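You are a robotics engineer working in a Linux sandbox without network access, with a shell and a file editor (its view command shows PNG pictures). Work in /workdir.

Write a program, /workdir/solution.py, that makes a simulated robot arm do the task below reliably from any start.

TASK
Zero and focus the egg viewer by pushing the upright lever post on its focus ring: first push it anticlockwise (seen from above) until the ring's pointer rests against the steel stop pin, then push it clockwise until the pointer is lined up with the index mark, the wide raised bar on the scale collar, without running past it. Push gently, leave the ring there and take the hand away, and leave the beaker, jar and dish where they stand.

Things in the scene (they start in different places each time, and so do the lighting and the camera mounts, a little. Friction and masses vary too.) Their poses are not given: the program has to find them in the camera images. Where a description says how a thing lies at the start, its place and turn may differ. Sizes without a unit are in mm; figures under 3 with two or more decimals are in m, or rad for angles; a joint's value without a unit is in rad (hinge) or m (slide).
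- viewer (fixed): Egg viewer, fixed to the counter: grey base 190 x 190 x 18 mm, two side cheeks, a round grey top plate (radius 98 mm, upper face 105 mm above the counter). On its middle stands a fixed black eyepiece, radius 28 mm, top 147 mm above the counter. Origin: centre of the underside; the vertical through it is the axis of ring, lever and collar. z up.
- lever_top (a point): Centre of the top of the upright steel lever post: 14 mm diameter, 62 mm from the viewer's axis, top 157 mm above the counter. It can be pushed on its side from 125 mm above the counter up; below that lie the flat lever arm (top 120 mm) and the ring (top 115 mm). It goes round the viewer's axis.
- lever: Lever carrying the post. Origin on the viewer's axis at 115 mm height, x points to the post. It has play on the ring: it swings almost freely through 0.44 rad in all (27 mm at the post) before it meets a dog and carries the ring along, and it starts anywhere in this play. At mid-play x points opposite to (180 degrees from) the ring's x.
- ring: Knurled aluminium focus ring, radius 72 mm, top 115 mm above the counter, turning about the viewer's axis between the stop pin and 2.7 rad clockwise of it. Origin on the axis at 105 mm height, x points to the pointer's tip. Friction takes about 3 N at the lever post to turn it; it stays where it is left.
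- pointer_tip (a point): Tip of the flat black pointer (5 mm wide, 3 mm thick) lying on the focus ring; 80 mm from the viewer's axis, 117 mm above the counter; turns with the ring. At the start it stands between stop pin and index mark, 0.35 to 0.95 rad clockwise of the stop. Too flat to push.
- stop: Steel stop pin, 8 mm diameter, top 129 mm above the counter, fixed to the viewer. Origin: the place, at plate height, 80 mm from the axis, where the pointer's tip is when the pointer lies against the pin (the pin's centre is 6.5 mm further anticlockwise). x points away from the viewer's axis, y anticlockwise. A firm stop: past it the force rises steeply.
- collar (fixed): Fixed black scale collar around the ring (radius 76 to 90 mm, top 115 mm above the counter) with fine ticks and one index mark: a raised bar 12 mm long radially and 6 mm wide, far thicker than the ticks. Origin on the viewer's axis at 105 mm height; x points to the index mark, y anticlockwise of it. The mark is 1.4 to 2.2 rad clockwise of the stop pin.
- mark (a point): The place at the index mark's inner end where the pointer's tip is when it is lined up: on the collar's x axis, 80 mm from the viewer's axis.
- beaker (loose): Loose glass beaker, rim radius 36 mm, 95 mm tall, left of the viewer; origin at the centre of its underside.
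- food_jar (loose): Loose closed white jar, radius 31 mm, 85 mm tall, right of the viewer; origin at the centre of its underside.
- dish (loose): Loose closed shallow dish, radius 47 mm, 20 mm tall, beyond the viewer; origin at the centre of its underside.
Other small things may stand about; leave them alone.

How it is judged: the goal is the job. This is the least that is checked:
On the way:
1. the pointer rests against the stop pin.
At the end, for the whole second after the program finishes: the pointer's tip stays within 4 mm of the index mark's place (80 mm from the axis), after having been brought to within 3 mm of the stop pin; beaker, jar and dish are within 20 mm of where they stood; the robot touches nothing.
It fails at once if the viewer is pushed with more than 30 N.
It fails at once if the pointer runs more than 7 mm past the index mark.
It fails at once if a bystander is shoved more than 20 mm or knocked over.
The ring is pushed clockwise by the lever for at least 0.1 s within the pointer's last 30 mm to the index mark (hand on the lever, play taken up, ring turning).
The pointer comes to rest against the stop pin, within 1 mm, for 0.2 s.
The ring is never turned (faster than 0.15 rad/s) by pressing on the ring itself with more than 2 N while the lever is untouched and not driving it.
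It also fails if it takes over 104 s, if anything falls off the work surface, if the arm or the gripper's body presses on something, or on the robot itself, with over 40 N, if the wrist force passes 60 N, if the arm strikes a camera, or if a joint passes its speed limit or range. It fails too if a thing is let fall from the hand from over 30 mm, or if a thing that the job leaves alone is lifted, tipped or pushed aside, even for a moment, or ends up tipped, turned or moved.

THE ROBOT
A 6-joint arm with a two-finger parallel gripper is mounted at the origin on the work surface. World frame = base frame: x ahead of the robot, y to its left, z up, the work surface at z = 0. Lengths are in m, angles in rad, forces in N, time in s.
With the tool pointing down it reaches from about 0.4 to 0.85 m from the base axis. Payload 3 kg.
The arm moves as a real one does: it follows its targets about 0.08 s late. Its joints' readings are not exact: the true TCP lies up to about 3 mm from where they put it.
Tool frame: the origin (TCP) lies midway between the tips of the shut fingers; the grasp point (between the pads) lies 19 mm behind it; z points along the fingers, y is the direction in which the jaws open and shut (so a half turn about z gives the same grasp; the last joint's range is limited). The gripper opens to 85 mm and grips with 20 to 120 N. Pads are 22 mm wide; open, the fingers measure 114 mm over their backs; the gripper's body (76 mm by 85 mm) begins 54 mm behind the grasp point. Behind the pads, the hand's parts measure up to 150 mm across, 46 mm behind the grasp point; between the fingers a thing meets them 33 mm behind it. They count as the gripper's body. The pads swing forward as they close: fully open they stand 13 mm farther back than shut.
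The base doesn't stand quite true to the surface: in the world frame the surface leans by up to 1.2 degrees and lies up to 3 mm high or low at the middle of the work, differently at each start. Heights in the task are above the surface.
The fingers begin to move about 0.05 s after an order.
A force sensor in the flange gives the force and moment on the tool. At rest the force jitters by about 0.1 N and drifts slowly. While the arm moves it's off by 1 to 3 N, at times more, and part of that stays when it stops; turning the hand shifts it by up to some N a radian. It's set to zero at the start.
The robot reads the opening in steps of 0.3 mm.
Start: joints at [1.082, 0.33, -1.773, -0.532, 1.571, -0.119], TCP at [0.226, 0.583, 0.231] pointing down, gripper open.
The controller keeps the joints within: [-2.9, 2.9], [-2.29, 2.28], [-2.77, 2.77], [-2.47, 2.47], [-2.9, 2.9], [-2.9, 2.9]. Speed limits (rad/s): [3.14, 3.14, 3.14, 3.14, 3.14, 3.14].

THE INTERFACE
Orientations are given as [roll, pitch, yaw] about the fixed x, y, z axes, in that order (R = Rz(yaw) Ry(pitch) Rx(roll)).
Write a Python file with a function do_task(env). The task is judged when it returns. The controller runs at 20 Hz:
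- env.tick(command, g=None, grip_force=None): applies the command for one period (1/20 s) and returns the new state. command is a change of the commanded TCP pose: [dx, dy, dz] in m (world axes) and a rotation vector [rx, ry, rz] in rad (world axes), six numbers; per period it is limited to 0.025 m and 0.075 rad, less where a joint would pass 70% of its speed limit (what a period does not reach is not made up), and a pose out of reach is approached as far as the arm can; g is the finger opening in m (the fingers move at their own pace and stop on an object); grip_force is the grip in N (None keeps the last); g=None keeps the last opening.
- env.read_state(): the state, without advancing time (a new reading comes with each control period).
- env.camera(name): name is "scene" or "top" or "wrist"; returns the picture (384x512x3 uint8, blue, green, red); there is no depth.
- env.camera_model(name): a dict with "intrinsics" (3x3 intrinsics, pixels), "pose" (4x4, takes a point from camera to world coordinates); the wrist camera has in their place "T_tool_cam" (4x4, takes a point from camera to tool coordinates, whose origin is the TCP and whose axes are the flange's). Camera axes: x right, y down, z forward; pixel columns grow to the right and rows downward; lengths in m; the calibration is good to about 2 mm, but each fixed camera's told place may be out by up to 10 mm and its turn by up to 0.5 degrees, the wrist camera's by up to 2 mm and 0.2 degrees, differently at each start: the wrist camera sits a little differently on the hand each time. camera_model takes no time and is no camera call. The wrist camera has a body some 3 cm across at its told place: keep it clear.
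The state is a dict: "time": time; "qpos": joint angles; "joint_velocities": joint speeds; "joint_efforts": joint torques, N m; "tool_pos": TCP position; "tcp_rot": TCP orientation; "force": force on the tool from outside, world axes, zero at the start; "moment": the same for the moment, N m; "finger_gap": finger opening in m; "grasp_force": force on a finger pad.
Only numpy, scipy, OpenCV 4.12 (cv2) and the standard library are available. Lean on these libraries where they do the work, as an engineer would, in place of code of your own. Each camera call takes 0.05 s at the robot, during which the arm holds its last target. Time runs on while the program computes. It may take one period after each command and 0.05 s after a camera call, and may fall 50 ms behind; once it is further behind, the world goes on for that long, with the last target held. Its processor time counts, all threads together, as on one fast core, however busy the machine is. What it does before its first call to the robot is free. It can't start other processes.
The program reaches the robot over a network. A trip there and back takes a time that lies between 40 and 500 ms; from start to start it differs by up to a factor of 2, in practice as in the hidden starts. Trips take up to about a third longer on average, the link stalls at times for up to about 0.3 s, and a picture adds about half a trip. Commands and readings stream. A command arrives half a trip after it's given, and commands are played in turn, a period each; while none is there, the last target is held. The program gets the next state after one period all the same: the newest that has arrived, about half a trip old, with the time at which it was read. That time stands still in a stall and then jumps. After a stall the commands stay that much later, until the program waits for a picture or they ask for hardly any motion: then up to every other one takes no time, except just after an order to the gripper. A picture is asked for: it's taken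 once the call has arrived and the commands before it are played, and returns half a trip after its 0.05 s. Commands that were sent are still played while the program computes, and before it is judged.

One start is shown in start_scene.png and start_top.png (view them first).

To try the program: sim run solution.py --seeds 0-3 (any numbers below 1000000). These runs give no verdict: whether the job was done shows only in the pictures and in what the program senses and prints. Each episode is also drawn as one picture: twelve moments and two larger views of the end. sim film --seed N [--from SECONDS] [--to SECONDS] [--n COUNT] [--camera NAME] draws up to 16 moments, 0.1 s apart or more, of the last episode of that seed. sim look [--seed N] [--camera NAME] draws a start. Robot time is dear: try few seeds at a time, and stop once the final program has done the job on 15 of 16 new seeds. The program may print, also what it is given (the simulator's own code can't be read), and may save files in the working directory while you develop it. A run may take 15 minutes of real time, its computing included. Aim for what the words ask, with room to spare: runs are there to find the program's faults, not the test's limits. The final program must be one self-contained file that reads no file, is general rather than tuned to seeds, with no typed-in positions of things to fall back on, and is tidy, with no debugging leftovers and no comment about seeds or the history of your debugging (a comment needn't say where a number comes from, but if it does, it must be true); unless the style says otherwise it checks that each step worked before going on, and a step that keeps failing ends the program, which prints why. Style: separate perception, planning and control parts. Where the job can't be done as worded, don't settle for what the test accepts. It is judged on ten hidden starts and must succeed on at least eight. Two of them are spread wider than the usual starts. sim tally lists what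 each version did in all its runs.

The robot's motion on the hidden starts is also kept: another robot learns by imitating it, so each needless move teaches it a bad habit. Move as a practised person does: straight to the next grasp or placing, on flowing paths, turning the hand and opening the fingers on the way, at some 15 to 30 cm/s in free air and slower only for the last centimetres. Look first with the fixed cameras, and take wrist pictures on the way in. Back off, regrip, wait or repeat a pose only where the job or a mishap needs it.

View /workdir/start_scene.png

View /workdir/start_top.png

```bash
cd /workdir; ls -la; sim --help; sim run --help; sim look --help; nproc; python3 -V
```

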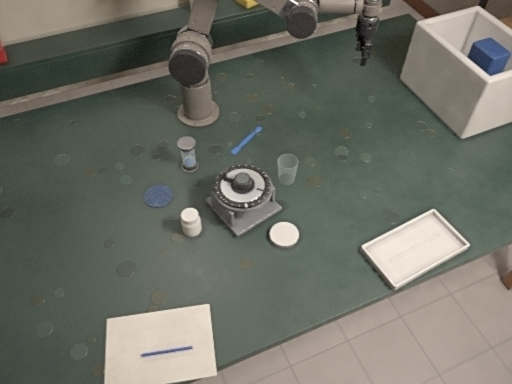

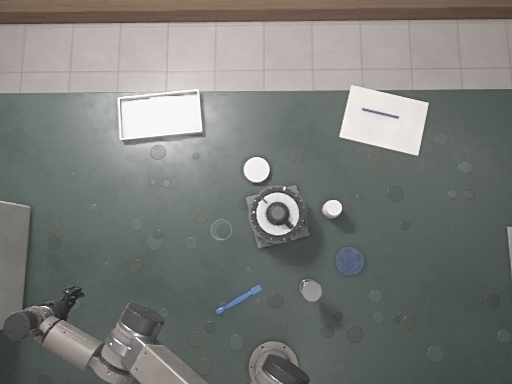

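```text
total 488
drwxr-xr-x  3 agent agent   4096 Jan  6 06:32 .
drwxr-xr-x 23 root  root    4096 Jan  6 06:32 ..
drwxr-xr-x  2 agent agent   4096 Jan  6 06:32 pics
-rw-r--r--  1 agent agent 250977 Jan  1  1970 start_scene.png
-rw-r--r--  1 agent agent 230725 Jan  1  1970 start_top.png
usage: sim [-h] {run,look,film,tally} ...

positional arguments:
  {run,look,film,tally}

options:
  -h, --help            show this help message and exit
usage: sim run [-h] [--seeds SEEDS] [--film] program

positional arguments:
  program

options:
  -h, --help     show this help message and exit
  --seeds SEEDS
  --film
usage: sim look [-h] [--seed SEED] [--camera CAMERA]

options:
  -h, --help       show this help message and exit
  --seed SEED
  --camera CAMERA
4
Python 3.13.15
```

```bash
cd /workdir; ls pics; sim look --seed 0 --camera wrist; sim look --seed 1 --camera top; sim look --seed 2;  sim tally; ls pics
python3 -c "
import cv2
a=cv2.imread('start_top.png');b=cv2.imread('start_scene.png')
cv2.imwrite('z.png',np.hstack([cv2.resize(a[165:265,228:328],None,fx=7,fy=7,interpolation=cv2.INTER_CUBIC),cv2.resize(b[145:245,195:295],None,fx=7,fy=7,interpolation=cv2.INTER_CUBIC)])) if (np:=__import__('numpy')) else 0"
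```

View /workdir/z.png

```text
picture: /workdir/pics/look_1.png
picture: /workdir/pics/look_2.png
picture: /workdir/pics/look_3.png
no runs yet
look_1.png
look_2.png
look_3.png
```

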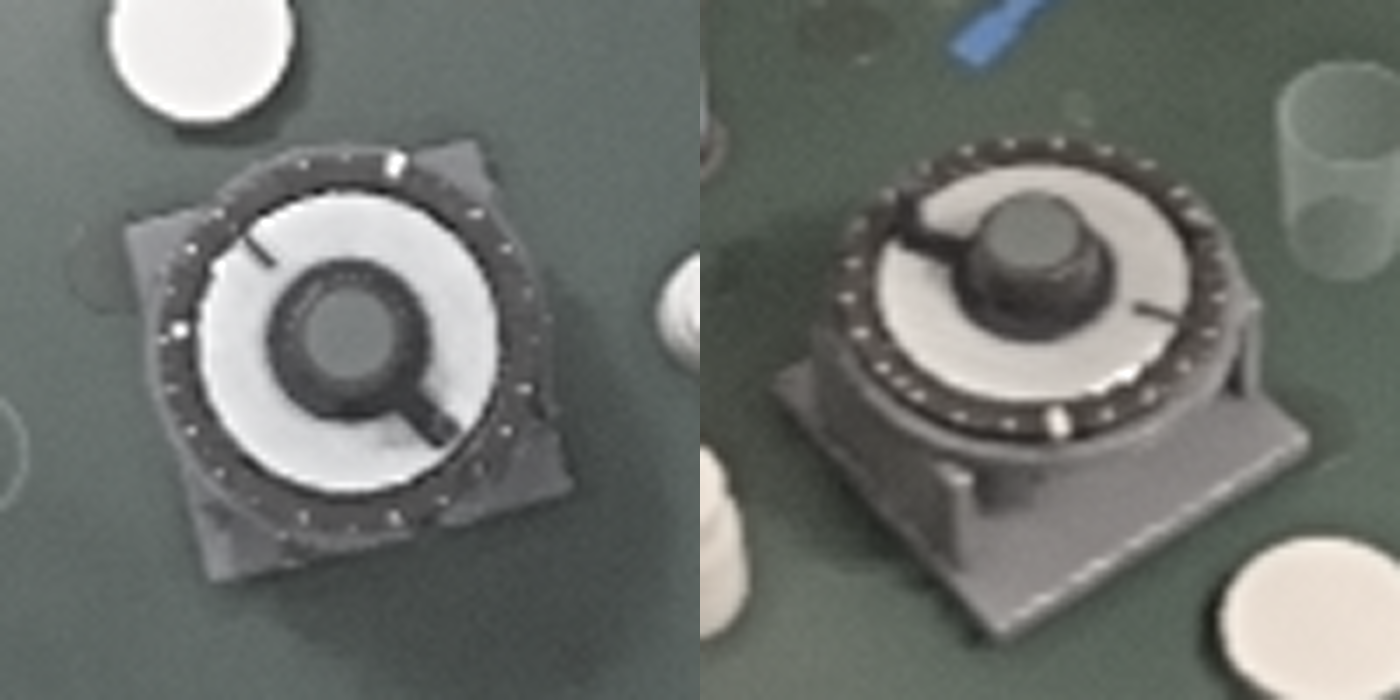

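View /workdir/pics/look_1.png

View /workdir/pics/look_2.png

View /workdir/pics/look_3.png

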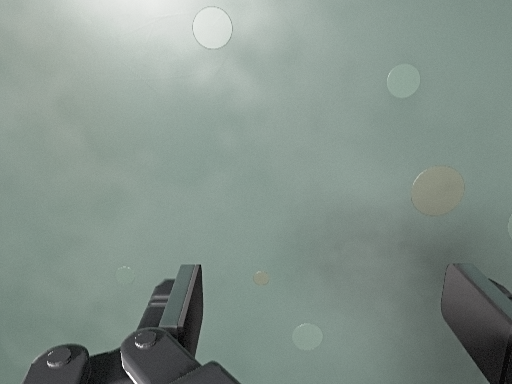

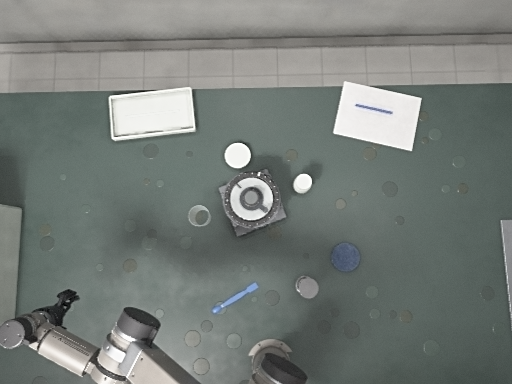

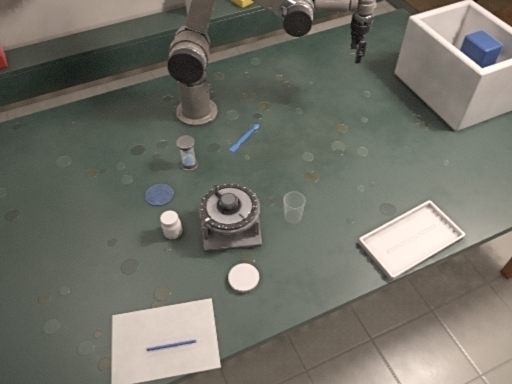

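```bash
cd /workdir; mkdir -p data; cat > probe0.py <<'E'
import numpy as np, cv2, pickle, time, os
def do_task(env):
    np.set_printoptions(precision=4,suppress=True)
    d={}
    print(env.read_state())
    for n in ['top','scene','wrist']:
        m=env.camera_model(n); d[n]=(env.camera(n),m); print(n,m, env.read_state()['time'])
    for i in range(8): print(env.tick([0]*6)['time'],end=' ')
    d['s']=env.read_state()
    pickle.dump(d,open('/workdir/data/p0_%d.pkl'%(time.time_ns()),'wb'))
E
sim run probe0.py --seeds 0-5; ls data
```

```text
seed 0: ran (2.87 s)
  peaks (forces smoothed over 0.04 s; joint_speed as a share of its limit): {'wrist_N': 0.02, 'joint_speed': 0.0}
  printed:
    {'time': 0.0, 'qpos': array([ 1.0821,  0.3304, -1.7733, -0.5317,  1.5708, -0.119 ]), 'joint_velocities': array([ 0.0002, -0.0002, -0.0006, -0.0003, -0.0002, -0.0001]), 'joint_efforts': array([ -0.1372, -49.8878,  27.935 ,  -5.6368,  -0.0024,   0.003 ]), 'tool_pos': array([0.2258, 0.5826, 0.2307]), 'tcp_rot': array([-3.1414,  0.0012,  1.2011]), 'force': array([0., 0., 0.]), 'moment': array([-0.    , -0.0004,  0.0003]), 'grasp_force': 0.0, 'finger_gap': 0.085484}
    top {'intrinsics': array([[399.3854,   0.    , 264.2372],
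           [  0.    , 399.3854, 191.6177],
           [  0.    ,   0.    ,   1.    ]]), 'pose': array([[-0.0102, -0.9915,  0.1297,  0.4136],
           [-0.9999,  0.0114,  0.0086, -0.0084],
           [-0.01  , -0.1296, -0.9915,  1.4232],
           [ 0.    ,  0.    ,  0.    ,  1.    ]])} 0.25
    scene {'intrinsics': array([[460.9607,   0.    , 254.1698],
           [  0.    , 460.9607, 195.5799],
           [  0.    ,   0.    ,   1.    ]]), 'pose': array([[ 0.416 ,  0.7119, -0.5657,  1.4268],
           [ 0.9092, -0.3155,  0.2717, -0.3913],
           [ 0.015 , -0.6274, -0.7786,  1.3019],
           [ 0.    ,  0.    ,  0.    ,  1.    ]])} 0.6167
    wrist {'intrinsics': array([[412.1131,   0.    , 256.5231],
           [  0.    , 412.1131, 185.9096],
           [  0.    ,   0.    ,   1.    ]]), 'T_tool_cam': array([[-0.0007, -0.9536, -0.3011,  0.0768],
           [ 1.    , -0.0005, -0.0008, -0.0216],
           [ 0.0006, -0.3011,  0.9536, -0.1431],
           [ 0.    ,  0.    ,  0.    ,  1.    ]])} 0.9667
    1.025 1.0583 1.1083 1.15 1.2167 1.2417 1.2917 1.3667 
seed 1: ran (2.84 s)
  peaks (forces smoothed over 0.04 s; joint_speed as a share of its limit): {'wrist_N': 0.02, 'joint_speed': 0.0}
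  printed:
    {'time': 0.0, 'qpos': array([ 1.0822,  0.3304, -1.7733, -0.5317,  1.5708, -0.119 ]), 'joint_velocities': array([-0.0001,  0.0001, -0.0004, -0.0008,  0.0005,  0.0007]), 'joint_efforts': array([ -3.3241, -49.2958,  23.1008,  -5.6528,  -0.0023,   0.007 ]), 'tool_pos': array([0.2257, 0.5826, 0.2307]), 'tcp_rot': array([-3.1414,  0.0012,  1.2012]), 'force': array([0., 0., 0.]), 'moment': array([0.0048, 0.0032, 0.0018]), 'grasp_force': 0.0, 'finger_gap': 0.085484}
    top {'intrinsics': array([[399.3854,   0.    , 264.2372],
           [  0.    , 399.3854, 191.6177],
           [  0.    ,   0.    ,   1.    ]]), 'pose': array([[-0.02  , -0.9924,  0.1217,  0.4145],
           [-0.9998,  0.0205,  0.0028,  0.0211],
           [-0.0053, -0.1216, -0.9926,  1.4412],
           [ 0.    ,  0.    ,  0.    ,  1.    ]])} 0.2333
    scene {'intrinsics': array([[460.9607,   0.    , 254.1698],
           [  0.    , 460.9607, 195.5799],
           [  0.    ,   0.    ,   1.    ]]), 'pose': array([[ 0.4358,  0.6859, -0.5828,  1.4517],
           [ 0.9001, -0.3317,  0.2826, -0.3956],
           [ 0.0005, -0.6478, -0.7618,  1.2477],
           [ 0.    ,  0.    ,  0.    ,  1.    ]])} 0.5833
    wrist {'intrinsics': array([[412.1131,   0.    , 256.5231],
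           [  0.    , 412.1131, 185.9096],
           [  0.    ,   0.    ,   1.    ]]), 'T_tool_cam': array([[-0.0007, -0.9536, -0.3011,  0.0768],
           [ 1.    , -0.0005, -0.0008, -0.0216],
           [ 0.0006, -0.3011,  0.9536, -0.1431],
           [ 0.    ,  0.    ,  0.    ,  1.    ]])} 0.9167
    1.0 1.05 1.0833 1.1333 1.2 1.2417 1.3 1.3333 
seed 2: ran (3.23 s)
  peaks (forces smoothed over 0.04 s; joint_speed as a share of its limit): {'wrist_N': 0.03, 'joint_speed': 0.0}
  printed:
    {'time': 0.0, 'qpos': array([ 1.082 ,  0.3304, -1.7733, -0.5317,  1.5708, -0.119 ]), 'joint_velocities': array([-0.0003, -0.0004,  0.0003,  0.0005,  0.0005, -0.0005]), 'joint_efforts': array([ -0.0202, -50.0427,  27.8754,  -5.6328,   0.0003,  -0.0055]), 'tool_pos': array([0.2258, 0.5825, 0.2307]), 'tcp_rot': array([-3.1415,  0.0012,  1.201 ]), 'force': array([0., 0., 0.]), 'moment': array([-0.0001,  0.0007,  0.0005]), 'grasp_force': 0.0, 'finger_gap': 0.085484}
    top {'intrinsics': array([[399.3854,   0.    , 264.2372],
           [  0.    , 399.3854, 191.6177],
           [  0.    ,   0.    ,   1.    ]]), 'pose': array([[ 0.0138, -0.9901,  0.1399,  0.4005],
           [-0.9999, -0.0149, -0.0067,  0.0145],
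           [ 0.0087, -0.1398, -0.9901,  1.4472],
           [ 0.    ,  0.    ,  0.    ,  1.    ]])} 0.3417
    scene {'intrinsics': array([[460.9607,   0.    , 254.1698],
           [  0.    , 460.9607, 195.5799],
           [  0.    ,   0.    ,   1.    ]]), 'pose': array([[ 0.4155,  0.7111, -0.5672,  1.4399],
           [ 0.9096, -0.3225,  0.262 , -0.3852],
           [ 0.0034, -0.6248, -0.7808,  1.2828],
           [ 0.    ,  0.    ,  0.    ,  1.    ]])} 0.7833
    wrist {'intrinsics': array([[412.1131,   0.    , 256.5231],
           [  0.    , 412.1131, 185.9096],
           [  0.    ,   0.    ,   1.    ]]), 'T_tool_cam': array([[-0.0007, -0.9536, -0.3011,  0.0768],
           [ 1.    , -0.0005, -0.0008, -0.0216],
           [ 0.0006, -0.3011,  0.9536, -0.1431],
           [ 0.    ,  0.    ,  0.    ,  1.    ]])} 1.1833
    1.2333 1.3417 1.3917 1.4417 1.4917 1.5417 1.5917 1.6417 
seed 3: ran (3.2 s)
  peaks (forces smoothed over 0.04 s; joint_speed as a share of its limit): {'wrist_N': 0.02, 'joint_speed': 0.0}
  printed:
    {'time': 0.0, 'qpos': array([ 1.0818,  0.3304, -1.7733, -0.5317,  1.5708, -0.119 ]), 'joint_velocities': array([-0.0001,  0.0003,  0.    ,  0.0012,  0.0004, -0.0001]), 'joint_efforts': array([  0.6747, -50.0615,  22.8356,  -5.6233,   0.0213,  -0.0011]), 'tool_pos': array([0.2259, 0.5825, 0.2307]), 'tcp_rot': array([-3.1414,  0.0012,  1.2008]), 'force': array([0., 0., 0.]), 'moment': array([-0.0038,  0.0006,  0.0029]), 'grasp_force': 0.0, 'finger_gap': 0.085484}
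    top {'intrinsics': array([[399.3854,   0.    , 264.2372],
           [  0.    , 399.3854, 191.6177],
           [  0.    ,   0.    ,   1.    ]]), 'pose': array([[ 0.0236, -0.9915,  0.1277,  0.3895],
           [-0.9997, -0.0222,  0.0118,  0.0097],
           [-0.0089, -0.1279, -0.9917,  1.4426],
           [ 0.    ,  0.    ,  0.    ,  1.    ]])} 0.3083
    scene {'intrinsics': array([[460.9607,   0.    , 254.1698],
           [  0.    , 460.9607, 195.5799],
           [  0.    ,   0.    ,   1.    ]]), 'pose': array([[ 0.4145,  0.7239, -0.5515,  1.4193],
           [ 0.91  , -0.3243,  0.2582, -0.3894],
           [ 0.008 , -0.6089, -0.7932,  1.2997],
           [ 0.    ,  0.    ,  0.    ,  1.    ]])} 0.8083
    wrist {'intrinsics': array([[412.1131,   0.    , 256.5231],
           [  0.    , 412.1131, 185.9096],
           [  0.    ,   0.    ,   1.    ]]), 'T_tool_cam': array([[-0.0007, -0.9536, -0.3011,  0.0768],
           [ 1.    , -0.0005, -0.0008, -0.0216],
           [ 0.0006, -0.3011,  0.9536, -0.1431],
           [ 0.    ,  0.    ,  0.    ,  1.    ]])} 1.25
    1.2917 1.3417 1.3917 1.4417 1.4917 1.5333 1.575 1.65 
seed 4: ran (2.96 s)
  peaks (forces smoothed over 0.04 s; joint_speed as a share of its limit): {'wrist_N': 0.02, 'joint_speed': 0.0}
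  printed:
    {'time': 0.0, 'qpos': array([ 1.0822,  0.3304, -1.7733, -0.5317,  1.5708, -0.119 ]), 'joint_velocities': array([-0.0001,  0.    , -0.0003, -0.0004, -0.0003, -0.0001]), 'joint_efforts': array([ -2.642 , -49.3169,  28.182 ,  -5.6513,  -0.0115,  -0.0041]), 'tool_pos': array([0.2257, 0.5826, 0.2307]), 'tcp_rot': array([-3.1414,  0.0012,  1.2012]), 'force': array([0., 0., 0.]), 'moment': array([ 0.0007, -0.0013,  0.0059]), 'grasp_force': 0.0, 'finger_gap': 0.085484}
    top {'intrinsics': array([[399.3854,   0.    , 264.2372],
           [  0.    , 399.3854, 191.6177],
           [  0.    ,   0.    ,   1.    ]]), 'pose': array([[ 0.0092, -0.9917,  0.1282,  0.4095],
           [-0.9999, -0.0079,  0.0102,  0.0109],
           [-0.0091, -0.1283, -0.9917,  1.4452],
           [ 0.    ,  0.    ,  0.    ,  1.    ]])} 0.3
    scene {'intrinsics': array([[460.9607,   0.    , 254.1698],
           [  0.    , 460.9607, 195.5799],
           [  0.    ,   0.    ,   1.    ]]), 'pose': array([[ 0.4127,  0.6911, -0.5933,  1.4572],
           [ 0.9107, -0.3247,  0.2552, -0.3535],
           [-0.0162, -0.6457, -0.7634,  1.2844],
           [ 0.    ,  0.    ,  0.    ,  1.    ]])} 0.6667
    wrist {'intrinsics': array([[412.1131,   0.    , 256.5231],
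           [  0.    , 412.1131, 185.9096],
           [  0.    ,   0.    ,   1.    ]]), 'T_tool_cam': array([[-0.0007, -0.9536, -0.3011,  0.0768],
           [ 1.    , -0.0005, -0.0008, -0.0216],
           [ 0.0006, -0.3011,  0.9536, -0.1431],
           [ 0.    ,  0.    ,  0.    ,  1.    ]])} 1.0333
    1.075 1.1167 1.1667 1.2167 1.275 1.275 1.325 1.4333 
seed 5: ran (2.9 s)
  peaks (forces smoothed over 0.04 s; joint_speed as a share of its limit): {'wrist_N': 0.01, 'joint_speed': 0.0}
  printed:
    {'time': 0.0, 'qpos': array([ 1.0821,  0.3304, -1.7733, -0.5317,  1.5708, -0.119 ]), 'joint_velocities': array([ 0.0002,  0.0007,  0.0004, -0.0006,  0.    , -0.0002]), 'joint_efforts': array([ -0.2077, -50.0944,  22.8213,  -5.6249,  -0.0133,   0.0035]), 'tool_pos': array([0.2257, 0.5826, 0.2307]), 'tcp_rot': array([-3.1414,  0.0012,  1.2011]), 'force': array([0., 0., 0.]), 'moment': array([-0.0057, -0.002 , -0.0005]), 'grasp_force': 0.0, 'finger_gap': 0.085484}
    top {'intrinsics': array([[399.3854,   0.    , 264.2372],
           [  0.    , 399.3854, 191.6177],
           [  0.    ,   0.    ,   1.    ]]), 'pose': array([[-0.0188, -0.9918,  0.1267,  0.4032],
           [-0.9998,  0.019 ,  0.0003,  0.0055],
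           [-0.0027, -0.1267, -0.9919,  1.4282],
           [ 0.    ,  0.    ,  0.    ,  1.    ]])} 0.425
    scene {'intrinsics': array([[460.9607,   0.    , 254.1698],
           [  0.    , 460.9607, 195.5799],
           [  0.    ,   0.    ,   1.    ]]), 'pose': array([[ 0.4095,  0.7148, -0.5668,  1.4351],
           [ 0.9119, -0.3034,  0.2763, -0.4085],
           [ 0.0255, -0.6301, -0.7761,  1.2799],
           [ 0.    ,  0.    ,  0.    ,  1.    ]])} 0.725
    wrist {'intrinsics': array([[412.1131,   0.    , 256.5231],
           [  0.    , 412.1131, 185.9096],
           [  0.    ,   0.    ,   1.    ]]), 'T_tool_cam': array([[-0.0007, -0.9536, -0.3011,  0.0768],
           [ 1.    , -0.0005, -0.0008, -0.0216],
           [ 0.0006, -0.3011,  0.9536, -0.1431],
           [ 0.    ,  0.    ,  0.    ,  1.    ]])} 1.0083
    1.0583 1.125 1.1667 1.225 1.2417 1.3083 1.35 1.3833 
seed 0 drawn, picture: /workdir/pics/film_6_0.png
seed 1 drawn, picture: /workdir/pics/film_6_1.png
seed 2 drawn, picture: /workdir/pics/film_6_2.png
seed 3 drawn, picture: /workdir/pics/film_6_3.png
seed 4 drawn, picture: /workdir/pics/film_6_4.png
seed 5 drawn, picture: /workdir/pics/film_6_5.png
6 run
p0_1799217195272964474.pkl
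p0_1799217195330968648.pkl
p0_1799217195577105403.pkl
p0_1799217196109253003.pkl
p0_1799217199028709709.pkl
p0_1799217199050140033.pkl
```

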